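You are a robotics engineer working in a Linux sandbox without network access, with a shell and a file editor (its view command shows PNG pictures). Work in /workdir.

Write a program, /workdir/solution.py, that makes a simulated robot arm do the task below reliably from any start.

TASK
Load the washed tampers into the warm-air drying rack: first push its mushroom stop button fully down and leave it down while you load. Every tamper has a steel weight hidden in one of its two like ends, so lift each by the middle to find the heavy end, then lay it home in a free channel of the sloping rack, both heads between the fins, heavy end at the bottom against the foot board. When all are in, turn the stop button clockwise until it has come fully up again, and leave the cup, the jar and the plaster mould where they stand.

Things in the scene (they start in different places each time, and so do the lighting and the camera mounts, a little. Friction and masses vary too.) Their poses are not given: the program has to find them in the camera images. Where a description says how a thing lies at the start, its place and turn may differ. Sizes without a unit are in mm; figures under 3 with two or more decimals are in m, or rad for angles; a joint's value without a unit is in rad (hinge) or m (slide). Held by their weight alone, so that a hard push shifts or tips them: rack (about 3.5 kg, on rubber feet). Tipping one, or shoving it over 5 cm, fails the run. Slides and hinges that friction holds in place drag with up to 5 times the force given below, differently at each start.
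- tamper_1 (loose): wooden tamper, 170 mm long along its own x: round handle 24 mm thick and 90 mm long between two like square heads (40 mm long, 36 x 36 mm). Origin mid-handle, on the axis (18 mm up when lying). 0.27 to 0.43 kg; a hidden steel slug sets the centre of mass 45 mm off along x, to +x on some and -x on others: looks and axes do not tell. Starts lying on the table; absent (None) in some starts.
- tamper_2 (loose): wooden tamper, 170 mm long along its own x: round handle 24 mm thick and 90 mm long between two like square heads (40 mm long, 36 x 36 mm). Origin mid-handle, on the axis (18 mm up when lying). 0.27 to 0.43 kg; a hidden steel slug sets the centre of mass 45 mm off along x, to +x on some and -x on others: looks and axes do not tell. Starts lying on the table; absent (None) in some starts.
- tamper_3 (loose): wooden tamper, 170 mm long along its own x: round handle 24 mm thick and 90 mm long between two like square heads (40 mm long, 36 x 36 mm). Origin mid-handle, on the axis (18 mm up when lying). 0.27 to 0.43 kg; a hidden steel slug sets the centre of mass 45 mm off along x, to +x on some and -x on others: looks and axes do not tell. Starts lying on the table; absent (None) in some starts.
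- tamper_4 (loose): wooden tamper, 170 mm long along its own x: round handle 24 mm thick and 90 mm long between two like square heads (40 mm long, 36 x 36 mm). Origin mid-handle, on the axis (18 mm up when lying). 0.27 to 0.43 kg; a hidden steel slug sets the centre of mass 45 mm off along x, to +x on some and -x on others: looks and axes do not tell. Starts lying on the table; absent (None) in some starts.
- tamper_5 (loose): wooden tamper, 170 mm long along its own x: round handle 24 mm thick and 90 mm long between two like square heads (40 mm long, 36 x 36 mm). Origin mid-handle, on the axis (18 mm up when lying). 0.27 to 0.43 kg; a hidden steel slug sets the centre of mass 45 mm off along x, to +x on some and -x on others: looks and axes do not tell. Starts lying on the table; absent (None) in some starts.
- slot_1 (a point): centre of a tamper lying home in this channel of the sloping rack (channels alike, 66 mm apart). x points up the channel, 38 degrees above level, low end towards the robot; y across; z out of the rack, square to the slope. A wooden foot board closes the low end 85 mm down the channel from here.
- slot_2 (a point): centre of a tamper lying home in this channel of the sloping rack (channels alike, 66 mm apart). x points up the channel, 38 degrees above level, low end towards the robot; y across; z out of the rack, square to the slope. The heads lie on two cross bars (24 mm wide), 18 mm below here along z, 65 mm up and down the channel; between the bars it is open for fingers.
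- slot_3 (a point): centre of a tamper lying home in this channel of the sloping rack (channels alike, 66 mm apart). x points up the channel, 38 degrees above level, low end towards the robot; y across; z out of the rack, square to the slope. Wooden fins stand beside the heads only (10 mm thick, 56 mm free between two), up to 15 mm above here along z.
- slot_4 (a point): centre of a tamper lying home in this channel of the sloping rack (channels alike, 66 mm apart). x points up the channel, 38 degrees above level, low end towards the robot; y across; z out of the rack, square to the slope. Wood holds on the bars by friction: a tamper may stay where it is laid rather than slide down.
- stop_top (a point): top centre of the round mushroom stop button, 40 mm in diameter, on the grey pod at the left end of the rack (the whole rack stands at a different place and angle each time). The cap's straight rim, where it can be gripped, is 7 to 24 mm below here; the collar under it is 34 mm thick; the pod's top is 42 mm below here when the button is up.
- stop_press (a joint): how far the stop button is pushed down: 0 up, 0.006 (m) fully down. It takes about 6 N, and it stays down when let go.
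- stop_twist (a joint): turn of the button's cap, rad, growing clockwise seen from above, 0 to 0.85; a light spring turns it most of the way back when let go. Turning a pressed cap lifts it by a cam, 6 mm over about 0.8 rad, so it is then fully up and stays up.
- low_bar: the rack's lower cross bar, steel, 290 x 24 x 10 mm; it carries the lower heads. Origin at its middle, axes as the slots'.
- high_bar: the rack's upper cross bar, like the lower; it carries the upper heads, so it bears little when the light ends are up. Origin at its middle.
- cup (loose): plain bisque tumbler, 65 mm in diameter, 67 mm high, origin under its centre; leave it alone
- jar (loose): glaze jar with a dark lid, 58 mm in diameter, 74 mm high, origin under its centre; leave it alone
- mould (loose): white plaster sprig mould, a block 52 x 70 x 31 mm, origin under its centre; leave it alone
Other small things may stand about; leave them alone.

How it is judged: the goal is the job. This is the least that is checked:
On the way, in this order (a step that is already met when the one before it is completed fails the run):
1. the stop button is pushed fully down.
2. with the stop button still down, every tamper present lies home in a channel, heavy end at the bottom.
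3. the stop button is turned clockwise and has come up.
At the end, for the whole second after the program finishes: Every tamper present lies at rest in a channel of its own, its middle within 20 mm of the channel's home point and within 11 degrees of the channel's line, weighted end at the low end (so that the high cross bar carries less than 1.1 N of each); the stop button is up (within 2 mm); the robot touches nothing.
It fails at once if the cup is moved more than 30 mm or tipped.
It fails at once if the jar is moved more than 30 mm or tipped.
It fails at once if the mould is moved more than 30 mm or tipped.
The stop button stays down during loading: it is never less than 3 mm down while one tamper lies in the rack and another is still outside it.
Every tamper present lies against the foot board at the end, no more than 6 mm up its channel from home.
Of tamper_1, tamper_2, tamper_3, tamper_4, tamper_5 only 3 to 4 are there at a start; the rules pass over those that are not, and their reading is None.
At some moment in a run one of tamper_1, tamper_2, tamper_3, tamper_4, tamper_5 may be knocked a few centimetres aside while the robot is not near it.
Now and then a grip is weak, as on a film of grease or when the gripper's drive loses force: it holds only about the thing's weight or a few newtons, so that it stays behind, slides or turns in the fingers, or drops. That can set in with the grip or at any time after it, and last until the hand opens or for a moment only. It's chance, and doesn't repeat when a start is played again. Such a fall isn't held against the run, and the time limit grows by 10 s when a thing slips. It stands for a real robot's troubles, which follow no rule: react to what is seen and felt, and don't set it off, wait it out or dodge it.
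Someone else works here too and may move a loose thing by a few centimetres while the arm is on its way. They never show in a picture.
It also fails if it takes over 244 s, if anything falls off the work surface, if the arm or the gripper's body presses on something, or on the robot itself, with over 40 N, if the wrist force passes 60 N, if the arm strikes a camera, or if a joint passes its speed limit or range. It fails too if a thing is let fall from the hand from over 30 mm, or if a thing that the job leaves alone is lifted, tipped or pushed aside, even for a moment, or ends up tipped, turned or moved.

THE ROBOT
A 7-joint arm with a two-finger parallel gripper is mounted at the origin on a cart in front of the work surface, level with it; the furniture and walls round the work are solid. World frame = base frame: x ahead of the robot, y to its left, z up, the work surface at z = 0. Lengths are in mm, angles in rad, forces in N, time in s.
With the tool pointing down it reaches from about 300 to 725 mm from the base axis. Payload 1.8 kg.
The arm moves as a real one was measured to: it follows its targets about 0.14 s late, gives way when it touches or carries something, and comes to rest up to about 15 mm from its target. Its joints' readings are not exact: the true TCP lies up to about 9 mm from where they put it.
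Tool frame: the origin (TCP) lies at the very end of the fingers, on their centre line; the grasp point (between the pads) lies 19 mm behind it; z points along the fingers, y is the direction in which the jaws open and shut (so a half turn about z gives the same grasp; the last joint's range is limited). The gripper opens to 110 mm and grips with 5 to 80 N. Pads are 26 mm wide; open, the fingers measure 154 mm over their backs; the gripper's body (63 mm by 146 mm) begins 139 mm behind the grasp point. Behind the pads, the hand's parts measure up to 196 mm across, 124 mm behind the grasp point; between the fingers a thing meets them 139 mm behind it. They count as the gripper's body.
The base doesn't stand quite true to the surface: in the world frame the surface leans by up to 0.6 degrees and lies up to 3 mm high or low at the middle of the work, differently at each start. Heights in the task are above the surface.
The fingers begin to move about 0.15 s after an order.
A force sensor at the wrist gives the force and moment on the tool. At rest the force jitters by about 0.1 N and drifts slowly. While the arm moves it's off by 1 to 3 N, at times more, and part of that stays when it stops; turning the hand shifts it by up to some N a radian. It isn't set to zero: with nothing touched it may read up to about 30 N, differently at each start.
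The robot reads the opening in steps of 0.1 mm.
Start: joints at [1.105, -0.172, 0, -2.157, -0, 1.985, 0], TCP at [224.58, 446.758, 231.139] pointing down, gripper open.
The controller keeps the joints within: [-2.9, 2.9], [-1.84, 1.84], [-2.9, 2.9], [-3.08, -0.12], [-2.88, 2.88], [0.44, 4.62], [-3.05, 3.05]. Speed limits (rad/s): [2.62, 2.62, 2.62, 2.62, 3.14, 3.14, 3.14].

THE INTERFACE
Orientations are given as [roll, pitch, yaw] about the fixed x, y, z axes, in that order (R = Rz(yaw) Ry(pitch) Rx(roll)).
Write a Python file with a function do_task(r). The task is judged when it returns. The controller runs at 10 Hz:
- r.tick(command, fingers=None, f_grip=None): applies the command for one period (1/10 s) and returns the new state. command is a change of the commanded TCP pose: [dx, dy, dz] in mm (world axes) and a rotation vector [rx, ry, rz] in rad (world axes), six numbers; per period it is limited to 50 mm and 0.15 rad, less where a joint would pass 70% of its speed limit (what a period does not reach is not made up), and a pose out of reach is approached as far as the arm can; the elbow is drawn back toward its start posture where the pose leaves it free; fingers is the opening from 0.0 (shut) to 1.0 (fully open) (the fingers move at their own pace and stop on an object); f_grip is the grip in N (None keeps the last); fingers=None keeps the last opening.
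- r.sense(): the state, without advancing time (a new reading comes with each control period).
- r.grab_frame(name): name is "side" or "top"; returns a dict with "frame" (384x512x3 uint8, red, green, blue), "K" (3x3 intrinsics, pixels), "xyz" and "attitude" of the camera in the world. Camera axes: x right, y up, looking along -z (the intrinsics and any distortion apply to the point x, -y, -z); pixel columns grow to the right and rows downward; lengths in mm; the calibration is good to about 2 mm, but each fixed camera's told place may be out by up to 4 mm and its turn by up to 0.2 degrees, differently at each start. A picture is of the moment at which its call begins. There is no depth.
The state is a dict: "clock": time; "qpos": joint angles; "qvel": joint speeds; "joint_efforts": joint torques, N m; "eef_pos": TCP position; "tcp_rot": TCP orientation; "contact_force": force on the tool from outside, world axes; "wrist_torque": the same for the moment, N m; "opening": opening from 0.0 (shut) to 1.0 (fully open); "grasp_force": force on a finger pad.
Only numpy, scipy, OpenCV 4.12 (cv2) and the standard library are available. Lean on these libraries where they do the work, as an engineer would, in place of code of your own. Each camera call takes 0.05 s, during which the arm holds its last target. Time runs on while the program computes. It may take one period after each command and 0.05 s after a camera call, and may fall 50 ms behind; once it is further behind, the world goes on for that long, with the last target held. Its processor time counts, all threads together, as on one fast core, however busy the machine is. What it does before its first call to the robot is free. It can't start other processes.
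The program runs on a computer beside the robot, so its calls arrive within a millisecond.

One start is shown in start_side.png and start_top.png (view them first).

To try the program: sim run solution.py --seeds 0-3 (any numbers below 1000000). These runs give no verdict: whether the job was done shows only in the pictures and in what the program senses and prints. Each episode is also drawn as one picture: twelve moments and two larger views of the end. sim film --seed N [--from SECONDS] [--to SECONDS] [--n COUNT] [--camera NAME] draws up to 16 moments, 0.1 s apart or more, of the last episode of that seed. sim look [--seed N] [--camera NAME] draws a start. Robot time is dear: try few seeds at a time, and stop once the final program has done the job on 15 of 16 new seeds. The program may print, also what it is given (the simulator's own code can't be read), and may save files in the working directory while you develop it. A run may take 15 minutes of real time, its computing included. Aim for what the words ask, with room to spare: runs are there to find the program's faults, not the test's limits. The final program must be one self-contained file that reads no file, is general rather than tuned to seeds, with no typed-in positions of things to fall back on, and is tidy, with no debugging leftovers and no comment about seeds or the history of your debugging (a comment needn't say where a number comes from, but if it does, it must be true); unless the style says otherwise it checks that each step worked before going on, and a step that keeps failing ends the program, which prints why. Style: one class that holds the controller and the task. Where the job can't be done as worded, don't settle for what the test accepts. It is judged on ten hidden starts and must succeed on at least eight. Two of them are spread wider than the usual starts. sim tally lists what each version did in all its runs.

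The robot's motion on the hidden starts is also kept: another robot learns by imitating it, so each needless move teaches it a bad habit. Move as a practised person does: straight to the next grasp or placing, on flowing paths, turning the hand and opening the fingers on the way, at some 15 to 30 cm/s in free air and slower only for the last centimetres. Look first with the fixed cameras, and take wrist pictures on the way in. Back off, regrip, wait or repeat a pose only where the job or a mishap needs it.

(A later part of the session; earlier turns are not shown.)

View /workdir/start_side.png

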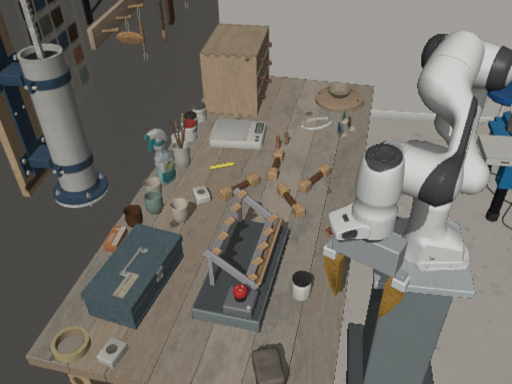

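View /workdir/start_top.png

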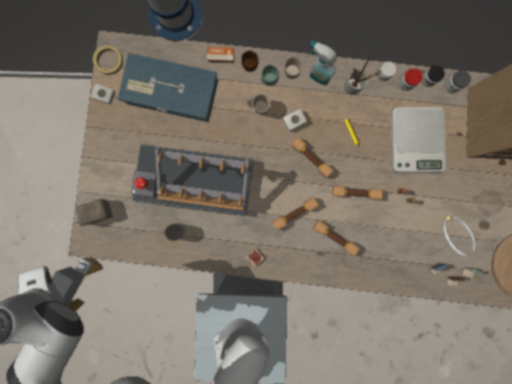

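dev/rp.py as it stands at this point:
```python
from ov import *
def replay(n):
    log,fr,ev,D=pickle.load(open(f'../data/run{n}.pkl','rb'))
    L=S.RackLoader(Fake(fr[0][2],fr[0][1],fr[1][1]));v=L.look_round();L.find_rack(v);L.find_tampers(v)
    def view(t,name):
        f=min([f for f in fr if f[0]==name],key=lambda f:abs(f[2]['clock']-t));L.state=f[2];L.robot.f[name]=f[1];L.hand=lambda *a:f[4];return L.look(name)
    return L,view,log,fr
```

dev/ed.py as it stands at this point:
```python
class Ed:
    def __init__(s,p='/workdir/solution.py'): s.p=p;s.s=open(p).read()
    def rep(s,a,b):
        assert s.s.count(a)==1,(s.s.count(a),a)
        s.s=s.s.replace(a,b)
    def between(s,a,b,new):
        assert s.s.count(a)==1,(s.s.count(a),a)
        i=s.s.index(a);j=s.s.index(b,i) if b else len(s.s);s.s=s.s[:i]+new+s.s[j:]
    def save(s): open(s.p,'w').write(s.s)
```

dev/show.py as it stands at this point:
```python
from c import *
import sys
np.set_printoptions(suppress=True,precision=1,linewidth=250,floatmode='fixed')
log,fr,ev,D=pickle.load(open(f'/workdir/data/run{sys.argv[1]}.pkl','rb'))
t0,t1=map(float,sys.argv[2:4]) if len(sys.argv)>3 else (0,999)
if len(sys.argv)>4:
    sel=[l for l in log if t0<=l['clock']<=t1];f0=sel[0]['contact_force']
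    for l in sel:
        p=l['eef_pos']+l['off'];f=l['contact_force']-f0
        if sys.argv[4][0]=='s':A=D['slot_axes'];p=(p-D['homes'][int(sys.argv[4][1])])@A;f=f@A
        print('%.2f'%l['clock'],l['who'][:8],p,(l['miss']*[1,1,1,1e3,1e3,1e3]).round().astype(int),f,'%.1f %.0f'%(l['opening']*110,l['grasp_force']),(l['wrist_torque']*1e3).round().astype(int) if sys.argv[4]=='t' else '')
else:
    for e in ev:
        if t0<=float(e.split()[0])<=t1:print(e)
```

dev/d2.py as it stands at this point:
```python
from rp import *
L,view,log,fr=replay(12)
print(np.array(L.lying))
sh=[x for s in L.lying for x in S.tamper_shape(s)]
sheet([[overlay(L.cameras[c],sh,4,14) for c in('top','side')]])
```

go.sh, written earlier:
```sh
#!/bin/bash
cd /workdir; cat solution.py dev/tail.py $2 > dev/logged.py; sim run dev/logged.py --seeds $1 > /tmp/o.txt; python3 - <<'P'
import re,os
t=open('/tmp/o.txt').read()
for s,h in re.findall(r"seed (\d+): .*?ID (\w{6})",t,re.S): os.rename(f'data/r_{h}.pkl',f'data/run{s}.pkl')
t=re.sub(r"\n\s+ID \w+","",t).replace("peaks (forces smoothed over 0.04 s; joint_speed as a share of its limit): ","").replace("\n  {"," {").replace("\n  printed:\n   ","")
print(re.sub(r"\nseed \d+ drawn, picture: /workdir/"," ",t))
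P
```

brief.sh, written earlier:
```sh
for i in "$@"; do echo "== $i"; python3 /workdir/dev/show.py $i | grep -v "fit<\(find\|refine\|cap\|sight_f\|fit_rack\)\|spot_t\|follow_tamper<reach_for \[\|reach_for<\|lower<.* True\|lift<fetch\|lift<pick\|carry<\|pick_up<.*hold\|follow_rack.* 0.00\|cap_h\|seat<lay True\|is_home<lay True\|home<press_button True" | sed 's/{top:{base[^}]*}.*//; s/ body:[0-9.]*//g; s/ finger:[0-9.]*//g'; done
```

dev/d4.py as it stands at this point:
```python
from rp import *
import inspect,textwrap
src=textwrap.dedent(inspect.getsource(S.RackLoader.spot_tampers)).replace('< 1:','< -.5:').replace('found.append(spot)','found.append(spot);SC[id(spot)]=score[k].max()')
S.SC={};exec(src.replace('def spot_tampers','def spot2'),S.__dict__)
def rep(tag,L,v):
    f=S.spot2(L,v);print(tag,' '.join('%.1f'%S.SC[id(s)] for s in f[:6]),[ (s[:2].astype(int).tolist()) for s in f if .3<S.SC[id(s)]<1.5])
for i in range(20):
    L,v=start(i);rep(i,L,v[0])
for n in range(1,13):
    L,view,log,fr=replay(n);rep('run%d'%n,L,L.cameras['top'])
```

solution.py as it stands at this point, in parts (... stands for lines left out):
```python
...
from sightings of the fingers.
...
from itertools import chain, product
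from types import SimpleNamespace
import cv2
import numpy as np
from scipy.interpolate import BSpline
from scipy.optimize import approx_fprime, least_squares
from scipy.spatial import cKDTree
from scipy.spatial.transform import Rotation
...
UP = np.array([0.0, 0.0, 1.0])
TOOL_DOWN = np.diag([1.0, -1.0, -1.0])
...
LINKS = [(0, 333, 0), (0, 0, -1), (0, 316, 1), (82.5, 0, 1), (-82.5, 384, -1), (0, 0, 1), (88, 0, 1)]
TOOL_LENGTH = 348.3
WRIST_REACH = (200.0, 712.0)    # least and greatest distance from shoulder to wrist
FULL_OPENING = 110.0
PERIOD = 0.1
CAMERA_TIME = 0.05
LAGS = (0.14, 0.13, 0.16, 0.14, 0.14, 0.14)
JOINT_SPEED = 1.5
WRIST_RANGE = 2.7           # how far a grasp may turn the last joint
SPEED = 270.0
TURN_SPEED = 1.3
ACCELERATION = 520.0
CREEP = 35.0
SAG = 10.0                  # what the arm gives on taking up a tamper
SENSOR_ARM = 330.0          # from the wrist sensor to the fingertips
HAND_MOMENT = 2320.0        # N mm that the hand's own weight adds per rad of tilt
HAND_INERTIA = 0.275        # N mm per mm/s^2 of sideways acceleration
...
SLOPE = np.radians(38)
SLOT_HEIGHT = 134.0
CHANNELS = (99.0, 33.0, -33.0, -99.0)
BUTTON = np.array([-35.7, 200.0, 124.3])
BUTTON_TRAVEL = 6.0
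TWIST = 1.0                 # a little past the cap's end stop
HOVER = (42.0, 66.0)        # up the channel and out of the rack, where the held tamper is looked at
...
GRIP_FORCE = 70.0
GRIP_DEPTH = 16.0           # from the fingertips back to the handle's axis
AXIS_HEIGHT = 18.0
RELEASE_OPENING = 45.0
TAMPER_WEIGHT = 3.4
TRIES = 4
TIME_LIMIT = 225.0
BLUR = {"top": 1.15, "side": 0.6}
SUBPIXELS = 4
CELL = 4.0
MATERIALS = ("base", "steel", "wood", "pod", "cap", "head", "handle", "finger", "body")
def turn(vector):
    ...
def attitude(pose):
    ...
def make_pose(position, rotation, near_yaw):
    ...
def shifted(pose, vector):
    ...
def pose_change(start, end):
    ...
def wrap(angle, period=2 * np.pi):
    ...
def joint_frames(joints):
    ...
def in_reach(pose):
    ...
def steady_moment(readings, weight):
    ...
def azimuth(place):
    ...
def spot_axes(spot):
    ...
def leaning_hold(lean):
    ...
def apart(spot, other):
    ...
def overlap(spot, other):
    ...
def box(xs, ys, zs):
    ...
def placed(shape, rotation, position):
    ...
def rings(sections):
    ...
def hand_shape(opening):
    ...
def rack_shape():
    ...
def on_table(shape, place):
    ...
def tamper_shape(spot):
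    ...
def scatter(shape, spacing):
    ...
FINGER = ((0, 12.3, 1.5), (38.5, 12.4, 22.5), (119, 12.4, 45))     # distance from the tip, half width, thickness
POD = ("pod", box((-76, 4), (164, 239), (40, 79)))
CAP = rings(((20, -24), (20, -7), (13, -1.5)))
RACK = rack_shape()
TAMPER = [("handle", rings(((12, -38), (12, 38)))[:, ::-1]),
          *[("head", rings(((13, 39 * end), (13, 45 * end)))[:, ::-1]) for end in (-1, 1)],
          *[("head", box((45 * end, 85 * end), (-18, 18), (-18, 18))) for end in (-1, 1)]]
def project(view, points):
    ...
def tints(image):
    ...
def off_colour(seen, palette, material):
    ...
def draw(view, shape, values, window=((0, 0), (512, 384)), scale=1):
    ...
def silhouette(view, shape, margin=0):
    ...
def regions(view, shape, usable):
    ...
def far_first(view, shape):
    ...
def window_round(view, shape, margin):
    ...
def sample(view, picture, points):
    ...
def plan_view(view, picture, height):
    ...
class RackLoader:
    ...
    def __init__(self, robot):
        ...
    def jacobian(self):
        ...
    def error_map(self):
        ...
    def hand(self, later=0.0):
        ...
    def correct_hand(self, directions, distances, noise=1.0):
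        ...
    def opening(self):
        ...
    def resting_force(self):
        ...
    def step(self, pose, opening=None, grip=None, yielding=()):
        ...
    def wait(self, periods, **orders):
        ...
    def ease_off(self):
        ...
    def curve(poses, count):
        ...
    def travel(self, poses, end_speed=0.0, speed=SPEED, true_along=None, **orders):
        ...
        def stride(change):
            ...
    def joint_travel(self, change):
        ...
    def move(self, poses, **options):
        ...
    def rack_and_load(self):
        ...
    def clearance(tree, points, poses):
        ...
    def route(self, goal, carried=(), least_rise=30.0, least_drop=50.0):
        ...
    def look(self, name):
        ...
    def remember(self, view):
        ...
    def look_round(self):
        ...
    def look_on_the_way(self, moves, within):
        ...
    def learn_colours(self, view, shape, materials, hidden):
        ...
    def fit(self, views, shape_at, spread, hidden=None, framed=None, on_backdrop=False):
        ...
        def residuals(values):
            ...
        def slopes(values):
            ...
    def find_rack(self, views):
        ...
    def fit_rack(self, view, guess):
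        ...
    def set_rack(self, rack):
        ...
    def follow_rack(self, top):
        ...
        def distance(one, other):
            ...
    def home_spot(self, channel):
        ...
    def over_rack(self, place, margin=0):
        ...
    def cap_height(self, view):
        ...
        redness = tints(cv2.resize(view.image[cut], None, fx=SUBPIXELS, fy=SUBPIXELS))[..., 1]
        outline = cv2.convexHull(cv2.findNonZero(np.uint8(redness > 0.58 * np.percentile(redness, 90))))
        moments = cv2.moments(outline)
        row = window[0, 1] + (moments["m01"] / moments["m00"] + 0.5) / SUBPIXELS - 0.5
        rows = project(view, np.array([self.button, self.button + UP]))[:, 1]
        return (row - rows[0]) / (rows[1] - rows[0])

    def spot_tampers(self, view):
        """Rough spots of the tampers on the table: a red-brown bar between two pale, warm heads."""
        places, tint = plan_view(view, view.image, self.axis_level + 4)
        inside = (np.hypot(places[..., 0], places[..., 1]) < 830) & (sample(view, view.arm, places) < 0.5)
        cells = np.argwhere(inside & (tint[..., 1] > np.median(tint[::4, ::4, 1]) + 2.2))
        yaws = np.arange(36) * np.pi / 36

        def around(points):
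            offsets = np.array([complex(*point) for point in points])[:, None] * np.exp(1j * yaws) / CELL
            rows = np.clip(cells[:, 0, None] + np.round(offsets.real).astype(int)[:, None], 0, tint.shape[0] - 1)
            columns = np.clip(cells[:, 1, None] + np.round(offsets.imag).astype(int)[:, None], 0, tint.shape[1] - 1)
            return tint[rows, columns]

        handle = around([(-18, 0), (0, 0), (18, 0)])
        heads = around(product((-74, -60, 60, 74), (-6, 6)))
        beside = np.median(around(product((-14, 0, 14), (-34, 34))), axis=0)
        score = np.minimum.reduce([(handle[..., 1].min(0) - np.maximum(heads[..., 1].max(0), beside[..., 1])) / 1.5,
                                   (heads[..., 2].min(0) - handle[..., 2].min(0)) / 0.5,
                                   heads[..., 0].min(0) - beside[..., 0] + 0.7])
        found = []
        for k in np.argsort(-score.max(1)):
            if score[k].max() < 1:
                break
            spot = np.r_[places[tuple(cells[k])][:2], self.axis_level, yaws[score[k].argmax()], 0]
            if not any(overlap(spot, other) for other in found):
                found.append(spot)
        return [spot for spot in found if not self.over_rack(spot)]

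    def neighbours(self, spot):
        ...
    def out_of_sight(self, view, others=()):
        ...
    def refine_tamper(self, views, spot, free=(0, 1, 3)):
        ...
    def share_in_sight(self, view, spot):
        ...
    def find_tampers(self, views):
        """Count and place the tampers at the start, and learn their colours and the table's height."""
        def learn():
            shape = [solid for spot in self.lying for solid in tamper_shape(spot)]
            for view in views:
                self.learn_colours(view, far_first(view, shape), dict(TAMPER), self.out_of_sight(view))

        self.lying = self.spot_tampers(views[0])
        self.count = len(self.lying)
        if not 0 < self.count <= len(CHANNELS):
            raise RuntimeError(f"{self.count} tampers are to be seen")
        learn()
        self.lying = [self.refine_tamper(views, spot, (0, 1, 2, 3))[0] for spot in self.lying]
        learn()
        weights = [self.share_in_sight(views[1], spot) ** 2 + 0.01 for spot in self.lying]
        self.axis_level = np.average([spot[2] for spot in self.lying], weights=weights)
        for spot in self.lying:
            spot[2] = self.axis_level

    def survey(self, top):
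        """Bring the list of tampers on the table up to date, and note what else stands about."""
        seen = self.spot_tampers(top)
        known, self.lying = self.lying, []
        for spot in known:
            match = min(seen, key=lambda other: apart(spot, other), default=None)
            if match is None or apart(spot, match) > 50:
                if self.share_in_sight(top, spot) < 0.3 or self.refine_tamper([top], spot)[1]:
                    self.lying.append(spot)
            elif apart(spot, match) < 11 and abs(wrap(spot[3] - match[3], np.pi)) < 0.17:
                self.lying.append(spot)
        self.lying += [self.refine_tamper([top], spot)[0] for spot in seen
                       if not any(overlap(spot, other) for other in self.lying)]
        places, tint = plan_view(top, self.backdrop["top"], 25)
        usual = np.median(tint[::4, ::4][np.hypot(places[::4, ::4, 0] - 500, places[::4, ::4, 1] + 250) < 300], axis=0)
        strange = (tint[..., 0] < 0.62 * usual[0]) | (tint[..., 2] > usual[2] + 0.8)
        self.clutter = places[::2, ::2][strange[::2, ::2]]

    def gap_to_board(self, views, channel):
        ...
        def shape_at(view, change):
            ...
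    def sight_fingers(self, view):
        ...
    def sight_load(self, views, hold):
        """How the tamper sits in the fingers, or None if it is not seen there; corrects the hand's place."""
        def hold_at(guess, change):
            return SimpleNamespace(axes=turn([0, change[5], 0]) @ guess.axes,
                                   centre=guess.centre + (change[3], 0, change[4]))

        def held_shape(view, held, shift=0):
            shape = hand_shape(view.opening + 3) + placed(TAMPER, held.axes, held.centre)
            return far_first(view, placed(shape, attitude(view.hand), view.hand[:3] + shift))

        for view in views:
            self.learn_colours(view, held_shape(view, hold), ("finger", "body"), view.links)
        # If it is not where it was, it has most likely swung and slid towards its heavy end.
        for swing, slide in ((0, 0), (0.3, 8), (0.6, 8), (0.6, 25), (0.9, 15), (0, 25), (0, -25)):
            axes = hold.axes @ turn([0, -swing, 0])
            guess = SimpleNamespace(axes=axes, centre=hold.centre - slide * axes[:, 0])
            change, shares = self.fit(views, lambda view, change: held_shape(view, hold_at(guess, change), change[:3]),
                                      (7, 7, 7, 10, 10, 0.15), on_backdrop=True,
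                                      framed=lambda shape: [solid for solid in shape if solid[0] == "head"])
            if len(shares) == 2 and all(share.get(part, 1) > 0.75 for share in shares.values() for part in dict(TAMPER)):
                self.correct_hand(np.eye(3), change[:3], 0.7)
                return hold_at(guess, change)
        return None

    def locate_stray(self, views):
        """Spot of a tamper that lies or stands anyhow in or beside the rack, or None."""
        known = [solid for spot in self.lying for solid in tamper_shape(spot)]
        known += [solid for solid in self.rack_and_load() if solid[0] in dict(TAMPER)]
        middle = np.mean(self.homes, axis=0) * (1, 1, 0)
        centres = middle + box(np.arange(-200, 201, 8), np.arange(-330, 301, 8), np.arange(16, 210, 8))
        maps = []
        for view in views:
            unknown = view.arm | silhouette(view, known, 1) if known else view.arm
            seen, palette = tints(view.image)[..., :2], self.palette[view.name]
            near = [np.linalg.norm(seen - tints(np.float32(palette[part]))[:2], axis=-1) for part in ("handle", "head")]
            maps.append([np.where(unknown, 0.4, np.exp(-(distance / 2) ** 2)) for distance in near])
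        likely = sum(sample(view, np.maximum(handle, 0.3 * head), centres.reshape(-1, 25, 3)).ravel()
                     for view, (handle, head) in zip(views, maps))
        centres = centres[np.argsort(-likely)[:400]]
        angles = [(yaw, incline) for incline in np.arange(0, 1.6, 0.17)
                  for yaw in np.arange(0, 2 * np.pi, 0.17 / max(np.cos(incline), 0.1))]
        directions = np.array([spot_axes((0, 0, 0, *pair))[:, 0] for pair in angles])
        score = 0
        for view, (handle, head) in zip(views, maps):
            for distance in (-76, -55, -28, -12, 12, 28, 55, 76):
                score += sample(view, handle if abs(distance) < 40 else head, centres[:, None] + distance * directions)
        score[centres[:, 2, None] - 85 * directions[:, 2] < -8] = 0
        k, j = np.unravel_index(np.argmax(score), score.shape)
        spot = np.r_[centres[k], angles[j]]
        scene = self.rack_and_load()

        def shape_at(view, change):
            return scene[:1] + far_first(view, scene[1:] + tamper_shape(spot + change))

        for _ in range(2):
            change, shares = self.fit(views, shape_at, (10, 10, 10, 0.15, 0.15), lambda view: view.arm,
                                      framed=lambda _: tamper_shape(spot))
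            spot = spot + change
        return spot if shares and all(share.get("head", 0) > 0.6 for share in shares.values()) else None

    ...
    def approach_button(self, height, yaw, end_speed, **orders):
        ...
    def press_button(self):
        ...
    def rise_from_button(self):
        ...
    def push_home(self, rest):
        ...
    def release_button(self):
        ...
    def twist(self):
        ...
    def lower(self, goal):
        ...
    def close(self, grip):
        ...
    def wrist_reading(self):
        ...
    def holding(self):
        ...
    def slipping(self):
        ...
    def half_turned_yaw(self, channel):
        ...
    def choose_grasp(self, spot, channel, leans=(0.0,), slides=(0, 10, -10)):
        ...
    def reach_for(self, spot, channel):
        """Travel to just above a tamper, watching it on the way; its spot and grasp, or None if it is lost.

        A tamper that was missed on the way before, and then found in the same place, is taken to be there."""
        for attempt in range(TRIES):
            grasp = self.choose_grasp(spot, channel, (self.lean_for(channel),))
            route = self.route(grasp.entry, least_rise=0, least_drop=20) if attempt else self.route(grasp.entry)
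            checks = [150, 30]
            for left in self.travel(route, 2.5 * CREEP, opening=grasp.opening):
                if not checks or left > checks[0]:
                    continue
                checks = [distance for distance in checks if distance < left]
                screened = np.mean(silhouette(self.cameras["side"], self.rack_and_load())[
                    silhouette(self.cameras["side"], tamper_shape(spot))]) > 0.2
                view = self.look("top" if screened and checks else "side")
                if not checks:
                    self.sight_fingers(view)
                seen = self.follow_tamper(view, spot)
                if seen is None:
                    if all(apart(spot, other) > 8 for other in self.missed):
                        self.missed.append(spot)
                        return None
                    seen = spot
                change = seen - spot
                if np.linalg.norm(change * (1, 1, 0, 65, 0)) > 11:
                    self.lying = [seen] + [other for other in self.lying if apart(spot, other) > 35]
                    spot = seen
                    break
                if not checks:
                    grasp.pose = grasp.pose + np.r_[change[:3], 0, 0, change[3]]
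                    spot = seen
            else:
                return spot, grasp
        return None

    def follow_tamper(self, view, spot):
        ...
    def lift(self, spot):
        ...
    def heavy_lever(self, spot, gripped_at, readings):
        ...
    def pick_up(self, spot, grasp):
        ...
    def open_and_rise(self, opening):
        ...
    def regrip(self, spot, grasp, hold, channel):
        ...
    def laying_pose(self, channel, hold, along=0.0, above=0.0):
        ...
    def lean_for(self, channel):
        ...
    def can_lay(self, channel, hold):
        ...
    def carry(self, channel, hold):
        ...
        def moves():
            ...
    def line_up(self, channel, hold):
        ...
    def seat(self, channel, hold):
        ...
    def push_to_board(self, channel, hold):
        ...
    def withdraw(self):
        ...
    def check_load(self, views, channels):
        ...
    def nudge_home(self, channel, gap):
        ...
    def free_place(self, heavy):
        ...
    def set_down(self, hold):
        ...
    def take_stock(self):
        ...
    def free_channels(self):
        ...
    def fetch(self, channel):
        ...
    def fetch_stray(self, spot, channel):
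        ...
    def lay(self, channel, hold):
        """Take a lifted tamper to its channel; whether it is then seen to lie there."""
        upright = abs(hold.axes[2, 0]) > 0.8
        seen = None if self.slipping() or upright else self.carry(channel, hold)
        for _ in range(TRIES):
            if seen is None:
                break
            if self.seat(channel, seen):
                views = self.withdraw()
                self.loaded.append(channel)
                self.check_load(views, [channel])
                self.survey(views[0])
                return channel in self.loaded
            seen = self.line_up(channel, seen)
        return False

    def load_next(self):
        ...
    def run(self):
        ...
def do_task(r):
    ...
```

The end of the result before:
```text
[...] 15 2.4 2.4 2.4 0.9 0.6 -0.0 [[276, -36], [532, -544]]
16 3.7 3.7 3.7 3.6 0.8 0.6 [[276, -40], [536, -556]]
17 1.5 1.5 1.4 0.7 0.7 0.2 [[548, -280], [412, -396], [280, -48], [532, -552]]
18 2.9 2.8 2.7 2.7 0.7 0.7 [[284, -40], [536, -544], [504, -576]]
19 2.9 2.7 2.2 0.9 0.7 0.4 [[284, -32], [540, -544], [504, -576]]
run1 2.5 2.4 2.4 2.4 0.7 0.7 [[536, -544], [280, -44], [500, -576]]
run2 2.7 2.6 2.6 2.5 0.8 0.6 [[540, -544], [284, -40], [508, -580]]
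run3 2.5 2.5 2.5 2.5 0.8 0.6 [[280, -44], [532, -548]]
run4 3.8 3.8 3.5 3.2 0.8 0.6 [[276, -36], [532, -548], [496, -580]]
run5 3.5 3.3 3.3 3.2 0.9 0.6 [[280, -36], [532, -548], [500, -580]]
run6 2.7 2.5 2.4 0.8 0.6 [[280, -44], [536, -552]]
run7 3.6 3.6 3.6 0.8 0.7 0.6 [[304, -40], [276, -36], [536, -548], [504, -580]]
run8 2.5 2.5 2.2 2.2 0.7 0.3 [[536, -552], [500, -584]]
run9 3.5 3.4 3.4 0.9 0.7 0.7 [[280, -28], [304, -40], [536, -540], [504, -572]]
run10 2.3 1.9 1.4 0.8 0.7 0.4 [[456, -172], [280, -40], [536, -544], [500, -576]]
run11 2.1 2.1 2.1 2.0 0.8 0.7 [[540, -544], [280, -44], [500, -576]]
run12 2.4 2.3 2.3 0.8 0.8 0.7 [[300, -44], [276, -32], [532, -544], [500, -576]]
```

```bash
cd /workdir/dev; export OMP_NUM_THREADS=1 OPENBLAS_NUM_THREADS=1; cat > d4.py <<'E'
from rp import *
import inspect,textwrap
src=textwrap.dedent(inspect.getsource(S.RackLoader.spot_tampers)).replace('< 1:','< .3:').replace('found.append(spot)','found.append(spot);j=score[k].argmax();SC[id(spot)]=np.array(terms)[:,k,j],np.median(heads[:,k,j],0),beside[k,j]').replace('score = np.minimum.reduce([','terms = ([').replace('    found = []','    score=np.minimum.reduce(terms);found = []')
S.SC={};exec(src.replace('def spot_tampers','def spot2'),S.__dict__)
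def F(sh):return ' '.join(k[0]+':'+'/'.join('%.2f'%v.get(p,-1) for p in('head','handle')) for k,v in sh.items())
for i in (0,6,8,10,11,13,17,19,5):
    L,v=start(i);L.find_tampers(v);fit=L.fit;last=[]
    def f(*a,**k):o=fit(*a,**k);last.append(o);return o
    L.fit=f
    for s in S.spot2(L,v[0])[1:6]:
        L.refine_tamper(v,s);print(i,s[:2],*[x.round(1) for x in S.SC[id(s)]],F(last[-1][1]))
E
python3 d4.py
```

```text
0 [ 384. -268.] [2.  4.1 5.2] [ 7.2  4.2 15.1] [ 2.3  1.2 15.1] t:1.00/1.00 s:0.99/1.00
0 [436. -52.] [2.  4.2 4.9] [ 7.2  4.2 15.2] [ 2.5  1.3 15.3] t:1.00/1.00 s:0.97/1.00
0 [ 540. -184.] [1.9 4.4 4.8] [ 7.2  4.2 15.2] [ 3.   1.6 15.2] t:1.00/1.00 s:0.98/1.00
0 [ 536. -548.] [0.8 2.6 0.8] [ 3.1  1.7 15.1] [ 2.9  1.5 15.1] t:0.00/0.43 s:0.05/0.79
0 [280. -44.] [1.  2.2 0.7] [ 2.8  1.5 15. ] [ 2.6  1.4 14.9] t:0.00/0.68 s:-1.00/-1.00
6 [636.  12.] [2.6 3.6 2.5] [ 4.6  0.8 15.2] [ 2.6  1.5 14.8] t:1.00/1.00 s:0.98/1.00
6 [ 560. -136.] [2.4 3.3 2.5] [ 4.5  0.8 15.1] [ 2.7  1.6 15. ] t:1.00/1.00 s:1.00/1.00
6 [280. -44.] [1.3 1.9 0.8] [ 2.6  1.5 14.8] [ 2.3  1.3 14.7] t:0.00/0.63 s:0.00/-1.00
6 [ 536. -552.] [0.6 2.4 0.6] [ 2.8  1.6 14.9] [ 2.7  1.6 14.9] t:0.00/0.44 s:0.06/0.73
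8 [ 352. -456.] [4.8 4.9 2.5] [ 5.5  0.7 15.5] [ 3.5  1.9 15.4] t:1.00/1.00 s:0.99/1.00
8 [ 508. -400.] [4.1 4.6 2.2] [ 5.5  0.7 15.5] [ 3.9  2.2 15.3] t:1.00/1.00 s:0.97/1.00
8 [ 484. -192.] [2.2 3.2 2.1] [ 5.5  1.  15.4] [ 3.9  2.  15.6] t:1.00/1.00 s:0.93/1.00
8 [ 536. -552.] [0.7 2.5 0.7] [ 4.4  2.4 15.3] [ 4.2  2.3 15.3] t:0.00/0.44 s:0.11/0.86
8 [ 500. -584.] [0.3 3.1 0.4] [ 4.   2.1 15.5] [ 4.1  2.2 15.4] t:0.00/0.24 s:0.03/0.81
10 [ 508. -328.] [1.9 2.4 2.9] [ 6.9  3.8 15.4] [ 3.1  1.8 15.3] t:1.00/1.00 s:1.00/1.00
10 [ 456. -172.] [1.4 3.8 3.2] [ 7.7  4.2 15.5] [ 3.3  1.9 15.4] t:1.00/1.00 s:1.00/1.00
10 [280. -40.] [0.8 1.6 0.8] [ 3.2  1.9 15. ] [ 3.   1.7 15. ] t:0.00/0.66 s:0.00/-1.00
10 [ 536. -544.] [1.  3.3 0.7] [ 3.4  2.  15.1] [ 3.3  1.9 15.2] t:0.00/0.46 s:0.09/0.85
10 [ 500. -576.] [0.4 3.3 0.5] [ 3.2  1.9 15.4] [ 3.3  1.9 15.3] t:0.00/0.32 s:0.08/0.96
11 [ 516. -220.] [2.1 4.6 5.3] [ 7.6  4.3 15.3] [ 2.8  1.6 15.3] t:1.00/1.00 s:1.00/1.00
11 [ 484. -392.] [2.1 3.5 3.3] [ 6.3  3.6 15.1] [ 2.6  1.5 15.2] t:0.99/1.00 s:1.00/1.00
11 [ 672. -136.] [2.  4.2 4.7] [ 7.6  4.3 15.2] [ 3.2  1.8 15. ] t:1.00/1.00 s:0.89/1.00
11 [ 540. -544.] [0.8 1.8 0.9] [ 3.1  1.8 15. ] [ 2.9  1.7 15. ] t:0.00/0.43 s:0.08/0.92
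11 [280. -44.] [0.7 2.7 0.7] [ 2.9  1.6 14.9] [ 2.7  1.5 14.9] t:0.00/0.64 s:0.00/-1.00
13 [ 444. -292.] [1.6 3.3 5.1] [ 7.3  3.6 15.5] [ 2.7  1.4 15.3] t:1.00/1.00 s:0.99/1.00
13 [ 396. -184.] [1.6 3.5 4.9] [ 7.3  3.7 15.4] [ 2.2  1.  15.1] t:1.00/1.00 s:1.00/1.00
13 [276. -40.] [1.  1.3 0.9] [ 2.6  1.3 14.9] [ 2.3  1.1 15. ] t:0.00/0.65 s:0.03/-1.00
13 [ 532. -548.] [0.5 2.6 0.6] [ 2.8  1.4 15. ] [ 2.7  1.4 15.1] t:0.00/0.41 s:0.04/0.63
17 [ 548. -280.] [1.5 3.1 3.7] [ 7.9  4.3 14.9] [ 4.1  2.3 14.8] t:1.00/1.00 s:0.99/1.00
17 [ 412. -396.] [1.4 2.1 1.7] [ 7.   3.9 14.6] [ 3.7  2.  14.8] t:0.93/1.00 s:1.00/1.00
17 [280. -48.] [1.  2.1 0.7] [ 4.   2.2 14.7] [ 3.8  2.1 14.6] t:0.00/0.70 s:0.00/-1.00
17 [ 532. -552.] [0.7 2.4 0.7] [ 4.2  2.4 14.8] [ 4.2  2.3 14.8] t:0.00/0.49 s:0.07/0.71
19 [ 504. -280.] [2.8 2.9 4.2] [ 7.2  4.1 15. ] [ 2.9  1.7 15.2] t:0.98/1.00 s:1.00/1.00
19 [ 536. -144.] [2.2 3.7 3.1] [ 7.5  4.2 15. ] [ 3.1  1.7 15.2] t:1.00/1.00 s:0.99/1.00
19 [284. -32.] [2.4 1.1 0.9] [ 2.9  1.6 14.9] [ 2.5  1.4 14.9] t:0.00/0.61 s:0.00/-1.00
19 [ 540. -544.] [0.8 3.2 0.7] [ 3.2  1.8 15. ] [ 3.1  1.8 15. ] t:0.00/0.35 s:0.04/0.62
19 [ 504. -576.] [0.4 3.5 0.5] [ 2.9  1.6 15.2] [ 3.1  1.7 15.1] t:0.00/0.25 s:0.06/0.55
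5 [ 516. -300.] [3.6 4.8 3.3] [ 6.3  2.1 15.3] [ 3.4  1.9 15.4] t:1.00/0.99 s:1.00/1.00
5 [ 656. -128.] [3.5 5.1 3.3] [ 6.2  2.  15.3] [ 3.6  2.  15.1] t:0.99/0.99 s:0.97/1.00
5 [ 596. -268.] [3.3 4.6 3.2] [ 6.3  2.1 15.3] [ 3.6  2.  15.1] t:0.99/1.00 s:0.97/1.00
5 [280. -36.] [2.7 2.  0.9] [ 3.6  2.  15.2] [ 3.2  1.8 15. ] t:0.00/0.58 s:0.05/-1.00
5 [ 532. -548.] [0.8 3.5 0.6] [ 3.8  2.2 15.2] [ 3.7  2.1 15.3] t:0.00/0.33 s:0.14/0.70
```

```bash
cd /workdir/dev; export OMP_NUM_THREADS=1 OPENBLAS_NUM_THREADS=1; python3 - <<'E'
from ed import Ed
e=Ed()
e.rep('''    def spot_tampers(self, view):
        """Rough spots of the tampers on the table: a red-brown bar between two pale, warm heads."""''','''    def spot_tampers(self, view, least_score=1.0):
        """Rough spots of the tampers on the table, clearest first: a red-brown bar between two pale, warm heads."""''')
e.rep("[(handle[..., 1].min(0) - np.maximum(heads[..., 1].max(0), beside[..., 1])) / 1.5,","[handle[..., 1].min(0) - np.maximum(heads[..., 1].max(0), beside[..., 1]),")
e.rep("beside[..., 0] + 0.7])","beside[..., 0] + 0.5])")
e.rep("score[k].max() < 1:","score[k].max() < least_score:")
e.between('''        self.lying = self.spot_tampers(views[0])
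''','''        weights = [''','''        candidates = self.spot_tampers(views[0], 0.6)
        self.lying = candidates[:FEWEST_TAMPERS]
        if self.lying:
            learn()
        fits = [self.refine_tamper(views, spot, (0, 1, 2, 3)) for spot in candidates]
        self.lying = []
        for spot, there in fits:
            if there and not any(overlap(spot, other) for other in self.lying):
                self.lying.append(spot)
        if not 0 < len(self.lying) <= len(CHANNELS):
            raise RuntimeError(f"{len(self.lying)} tampers are to be seen")
        self.count = max(len(self.lying), FEWEST_TAMPERS)
        learn()
''')
e.rep('''TRIES = 4
''','''
# The job.
FEWEST_TAMPERS = 3
TRIES = 4
''')
e.between('''        self.lying += [self.refine_tamper([top], spot)[0] for spot in seen''','''        places, tint = plan_view(top, self.backdrop''','''        fits = [self.refine_tamper([top], spot) for spot in seen if not any(overlap(spot, other) for other in self.lying)]
        self.lying += [spot for spot, there in fits if there]
''')
e.rep('''        known += [solid for solid in self.rack_and_load() if solid[0] in dict(TAMPER)]
''','''        known += [solid for solid in self.rack_and_load() if solid[0] in ("wood", "head", "handle")]
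''')
e.between('''            unknown = view.arm | silhouette(view, known, 1) if known''','''        likely = sum(''','''            seen, hidden = tints(view.image), view.arm | silhouette(view, known, 1)
            offs = [off_colour(seen, self.palette[view.name], part) for part in ("handle", "head")]
            maps.append([np.where(hidden, 0.4, np.exp(-(off / 1.5) ** 2)) for off in offs])
''')
e.rep('''        return spot if shares and all(share.get("head", 0) > 0.6 for share in shares.values()) else None
''','''        unexplained = np.mean(np.maximum(*maps[0])[silhouette(views[0], tamper_shape(spot))] > 0.5)
        self.dbg = unexplained, score.max()
        return spot if unexplained > 0.2 and all(share.get("head", 1) > 0.6 for share in shares.values()) else None
''')
# no rebound when a slip is felt in free air
e.rep('''            return None
        self.ease_off()
        if self.holding():''','''            return None
        if self.holding():''')
e.rep('''                return channel in self.loaded
            seen =''','''                return channel in self.loaded
            self.ease_off()
            seen =''')
e.save()
E
cat > d5.py <<'E'
from rp import *
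import time
for i in range(20):
    L,v=start(i);t=time.process_time();L.find_tampers(v);print(len(L.lying),'%.2f'%(time.process_time()-t),end=' | ')
L,view,log,fr=replay(12);print(L.count);L.lying=[];L.loaded=[0,1,2]
for t in(37.9,42.3,61.8):print(L.locate_stray([view(t,'top'),view(t,'side')]),L.dbg)
E
python3 d5.py
cat > hook_drop.py <<'E'
def HOOK(L,R):
    plan=PLAN;tick=R.tick;S_=dict(n=0,on=None,ch=0,k=0);carry=L.carry
    def c(ch,h):
        S_.update(on=plan[S_['n']] if S_['n']<len(plan) else None,n=S_['n']+1,ch=ch,k=0);return carry(ch,h)
    L.carry=c
    def t(cmd,f=None,g=None):
        if S_['on']:
            kind,lat,ab,n=S_['on'];d=(L.hand()[:3]-L.homes[S_['ch']])@L.slot_axes
            if S_['k'] or(abs(d[1])<lat and d[2]<ab):
                if not S_['k']:R.ev.append('%.1f INJECT %s'%(L.state['clock'],S_['on']))
                S_['k']+=1
                if S_['k']<=n:
                    if kind=='open':f=.3
                    else:g=5
                else:
                    S_['on']=None
                    if kind!='open':g=70
        return tick(cmd,f,g)
    R.tick=t
    ls=L.locate_stray
    def l2(v):o=ls(v);R.ev.append('   dbg %s'%(L.dbg,));return o
    L.locate_stray=l2
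E
(cat hook_drop.py; echo "PLAN=[('weak',15,45,4),None,('open',15,60,3)]") > h.py; ./go.sh 13 dev/h.py;bash brief.sh 13 | cut -c1-170 | head -70
```

```text
4 0.20 | 4 0.17 | 4 0.20 | 4 0.19 | 4 0.20 | 4 0.23 | 3 0.15 | 3 0.13 | 4 0.16 | 3 0.18 | 3 0.17 | 4 0.19 | 3 0.16 | 3 0.15 | 3 0.18 | 3 0.12 | 4 0.19 | 3 0.13 | 4 0.16 | 3 0.17 | 3
None (np.float64(0.0), np.float32(6.400001))
None (np.float64(0.0), np.float32(6.400001))
None (np.float64(0.0), np.float32(6.400001))
seed 13: ran (62.11 s, 1.16 s of it while the program computed) {'wrist_N': 24.75, 'joint_speed': 0.52}; upsets: ['tamper_1 was moved 32 mm at 5.2 s', 'tamper_1 knocked at 45.6 s'] DONE pics/film_47_13.png
1 run

== 13
8.5 heavy_lever<lift -40.90
10.7 fit<sight_load ([-2.4 -0.8  1.3 -1.5 -0.4 -0. ], {top:{head:0.97 handle:1.00} side:{head:1.00 handle:1.00}})
11.1 INJECT ('weak', 15, 45, 4)
11.2 seat<lay False
11.6 fit<sight_load ([-0.2 -0.3 -0.7 -0.9  3.8  0.7], {top:{head:1.00} side:{head:0.98 handle:1.00}})
11.6 sight_load<line_up hold[ -4.    0.  -11.9] pitch -36.0
12.8 fit<sight_load ([ 3.  -2.1 -0.5 -4.4  1.4  0.1], {top:{head:0.18} side:{head:0.98 handle:1.00}})
12.8 fit<sight_load ([ 2.5 -0.9  1.  -1.2 -4.9 -0.2], {top:{head:0.16} side:{head:0.97 handle:1.00}})
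12.8 fit<sight_load ([ 2.   0.5  2.1 -6.9 -8.7 -0.4], {top:{head:0.15} side:{head:0.94 handle:0.93}})
12.8 fit<sight_load ([  2.    2.1   3.7  -1.1 -22.3  -0.5], {top:{head:0.18} side:{head:0.99 handle:0.98}})
12.8 fit<sight_load ([  2.1   4.1   5.8   3.9 -23.8  -0.8], {top:{body:0.99} side:{head:0.83 handle:0.95}})
12.8 sight_load<line_up hold[ -0.8  -0.  -20.7] pitch -39.0
12.8 line_up<lay None
12.8 free_place<set_down [ 524.5 -128.4    0.1]
18.3 set_down<load_next True
21.0 heavy_lever<lift -43.63
23.3 fit<sight_load ([-1.4 -2.4 -3.  -3.7 -4.5  0.2], {top:{head:0.98} side:{head:0.99 handle:1.00}})
23.3 sight_load<line_up hold[ -4.8   0.  -14.4] pitch -8.6
23.9 fit<sight_load ([-0.4 -0.8 -1.2 -0.7  1.1  0. ], {top:{head:0.98} side:{head:0.99 handle:1.00}})
23.9 sight_load<line_up hold[ -5.5   0.  -13.3] pitch -8.8
23.9 line_up<carry hold[ -5.5   0.  -13.3] pitch -8.8
30.9 heavy_lever<lift -59.72
33.9 fit<sight_load ([-0.1 -0.6 -0.4  3.9 -1.2 -0.1], {top:{head:0.99 handle:1.00} side:{head:0.99 handle:1.00}})
34.1 INJECT ('open', 15, 60, 3)
34.3 seat<lay False
34.3 line_up<lay None
36.4 fit<locate_stray ([ 0.9 -2.   6.2 -0.1 -0. ], 
36.4 fit<locate_stray ([-0.1 -0.  -0.1  0.   0. ], 
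36.4 locate_stray<l2 [515.1 174.4 134.   -0.1   0.6]
Traceback (most recent call last):
  File "/workdir/dev/show.py", line 14, in <module>
    if t0<=float(e.split()[0])<=t1:print(e)
           ~~~~~^^^^^^^^^^^^^^
ValueError: could not convert string to float: 'dbg'
```

```bash
cd /workdir/dev; export OMP_NUM_THREADS=1 OPENBLAS_NUM_THREADS=1; sed -i "s/R.ev.append('   dbg %s'%(L.dbg,))/R.ev.append('%.1f dbg %s'%(L.state['clock'],L.dbg))/" hook_drop.py; python3 - <<'E'
import pickle
d=pickle.load(open('../data/run13.pkl','rb'));d[2][:]=[('36.4 '+e if 'dbg' in e else e) for e in d[2]];pickle.dump(d,open('../data/run13.pkl','wb'))
E
bash brief.sh 13 | cut -c1-170 | sed -n '/^36.4/,$p'; python3 show.py 13 22.4 24.2 s0 | cut -c1-150; cd ..; sim film --seed 13 --from 11 --to 19 --n 12 --camera side
```

```text
36.4 fit<locate_stray ([ 0.9 -2.   6.2 -0.1 -0. ], 
36.4 fit<locate_stray ([-0.1 -0.  -0.1  0.   0. ], 
36.4 locate_stray<l2 [515.1 174.4 134.   -0.1   0.6]
36.4    dbg (np.float64(0.5625), np.float32(13.2387705))
36.4 take_stock<load_next [515.1 174.4 134.   -0.1   0.6]
41.2 heavy_lever<lift -7.39
42.1 fit<sight_load ([-0.3  2.   1.3 -0.2  0.1  0. ], {top:{head:0.96 handle:1.00} side:{head:0.99 handle:1.00}})
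49.3 heavy_lever<lift 53.73
52.1 fit<sight_load ([ 0.3 -1.3 -1.7  3.9 -3.1 -0. ], {top:{head:0.99 handle:1.00} side:{head:0.98 handle:1.00}})
59.5 twist<release_button True
22.49 t [ 84.9 -99.0  98.1] [  3   0   4   0 -13   3] [0.0 0.0 0.0] 20.1 70 
22.59 t [ 83.0 -71.6 101.0] [  3   0   3   1 -10   4] [ 1.6 -1.4  1.3] 20.1 70 
22.69 t [ 77.0 -43.3 102.0] [ 3  0  3  0 -8  3] [ 0.2  1.0 -1.7] 20.1 70 
22.79 t [ 67.7 -20.7 100.0] [ 6 -3  3 -3 -7  0] [-1.2  1.0  0.7] 20.1 70 
22.89 t [57.3 -8.4 93.3] [ 9 -3  2 -2 -4 -1] [ 0.8 -0.1  1.6] 18.2 53 
23.09 t [41.6 -8.4 73.2] [12 -1  0  5  2  1] [-1.2 -0.6 -1.1] 17.3 70 
23.19 t [ 41.7 -11.1  66.7] [13  7 -1 15  1  9] [-0.8 -1.1 -1.3] 17.3 70 
23.29 t [ 42.8 -12.1  63.8] [ 9 11  1 15  1 12] [-0.9 -2.5 -0.6] 17.3 70 
23.49 t [47.5 -9.8 63.7] [ 7 14  3 10 -2 13] [-0.9 -1.2 -1.2] 17.3 70 
23.59 t [52.0 -8.7 65.4] [ 2  9  4  1  5 11] [-1.8 -1.2 -0.2] 17.3 70 
23.69 t [54.9 -9.3 67.3] [ 0  8  1  1 14 15] [-1.0 -1.8 -0.2] 17.3 70 
23.79 t [55.9 -8.4 67.2] [ 0  9 -1  9 26 19] [-0.6 -1.8  0.8] 17.3 70 
23.89 t [55.7 -5.0 62.7] [ 1  8 -6 15 38 17] [-0.6 -1.8  1.5] 17.3 70 
24.09 t [47.2  0.2 47.5] [-1  6 -9 10 40 10] [ 0.4 -1.1 -1.3] 17.3 70 
24.19 t [42.0  2.1 43.0] [-4  0  1 -8  1  1] [-0.4 -1.6 -0.2] 17.3 70 
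picture: /workdir/pics/part_3_13.png
```

View /workdir/pics/part_3_13.png

```bash
cd /workdir/dev; export OMP_NUM_THREADS=1 OPENBLAS_NUM_THREADS=1; cat > d2.py <<'E'
from rp import *
L,view,log,fr=replay(13)
rows=[]
for t,p in((10.7,0),(12.8,.65),(33.9,0),(52.1,0)):
    r=[]
    for c in('top','side'):
        v=view(t,c);ax=S.attitude(v.hand).T@L.slot_axes
        sh=S.placed(S.hand_shape(v.opening+3)+S.placed(S.TAMPER,ax,np.array([0,0,-15.])),S.attitude(v.hand),v.hand[:3])
        im=v.image.copy();im[v.links]*=(1,1,2)
        r.append(overlay(v,sh,4,10,img=im))
    rows.append(r)
sheet([rows[0]+rows[1],rows[2]+rows[3]])
E
python3 d2.py
```

View /tmp/a.png

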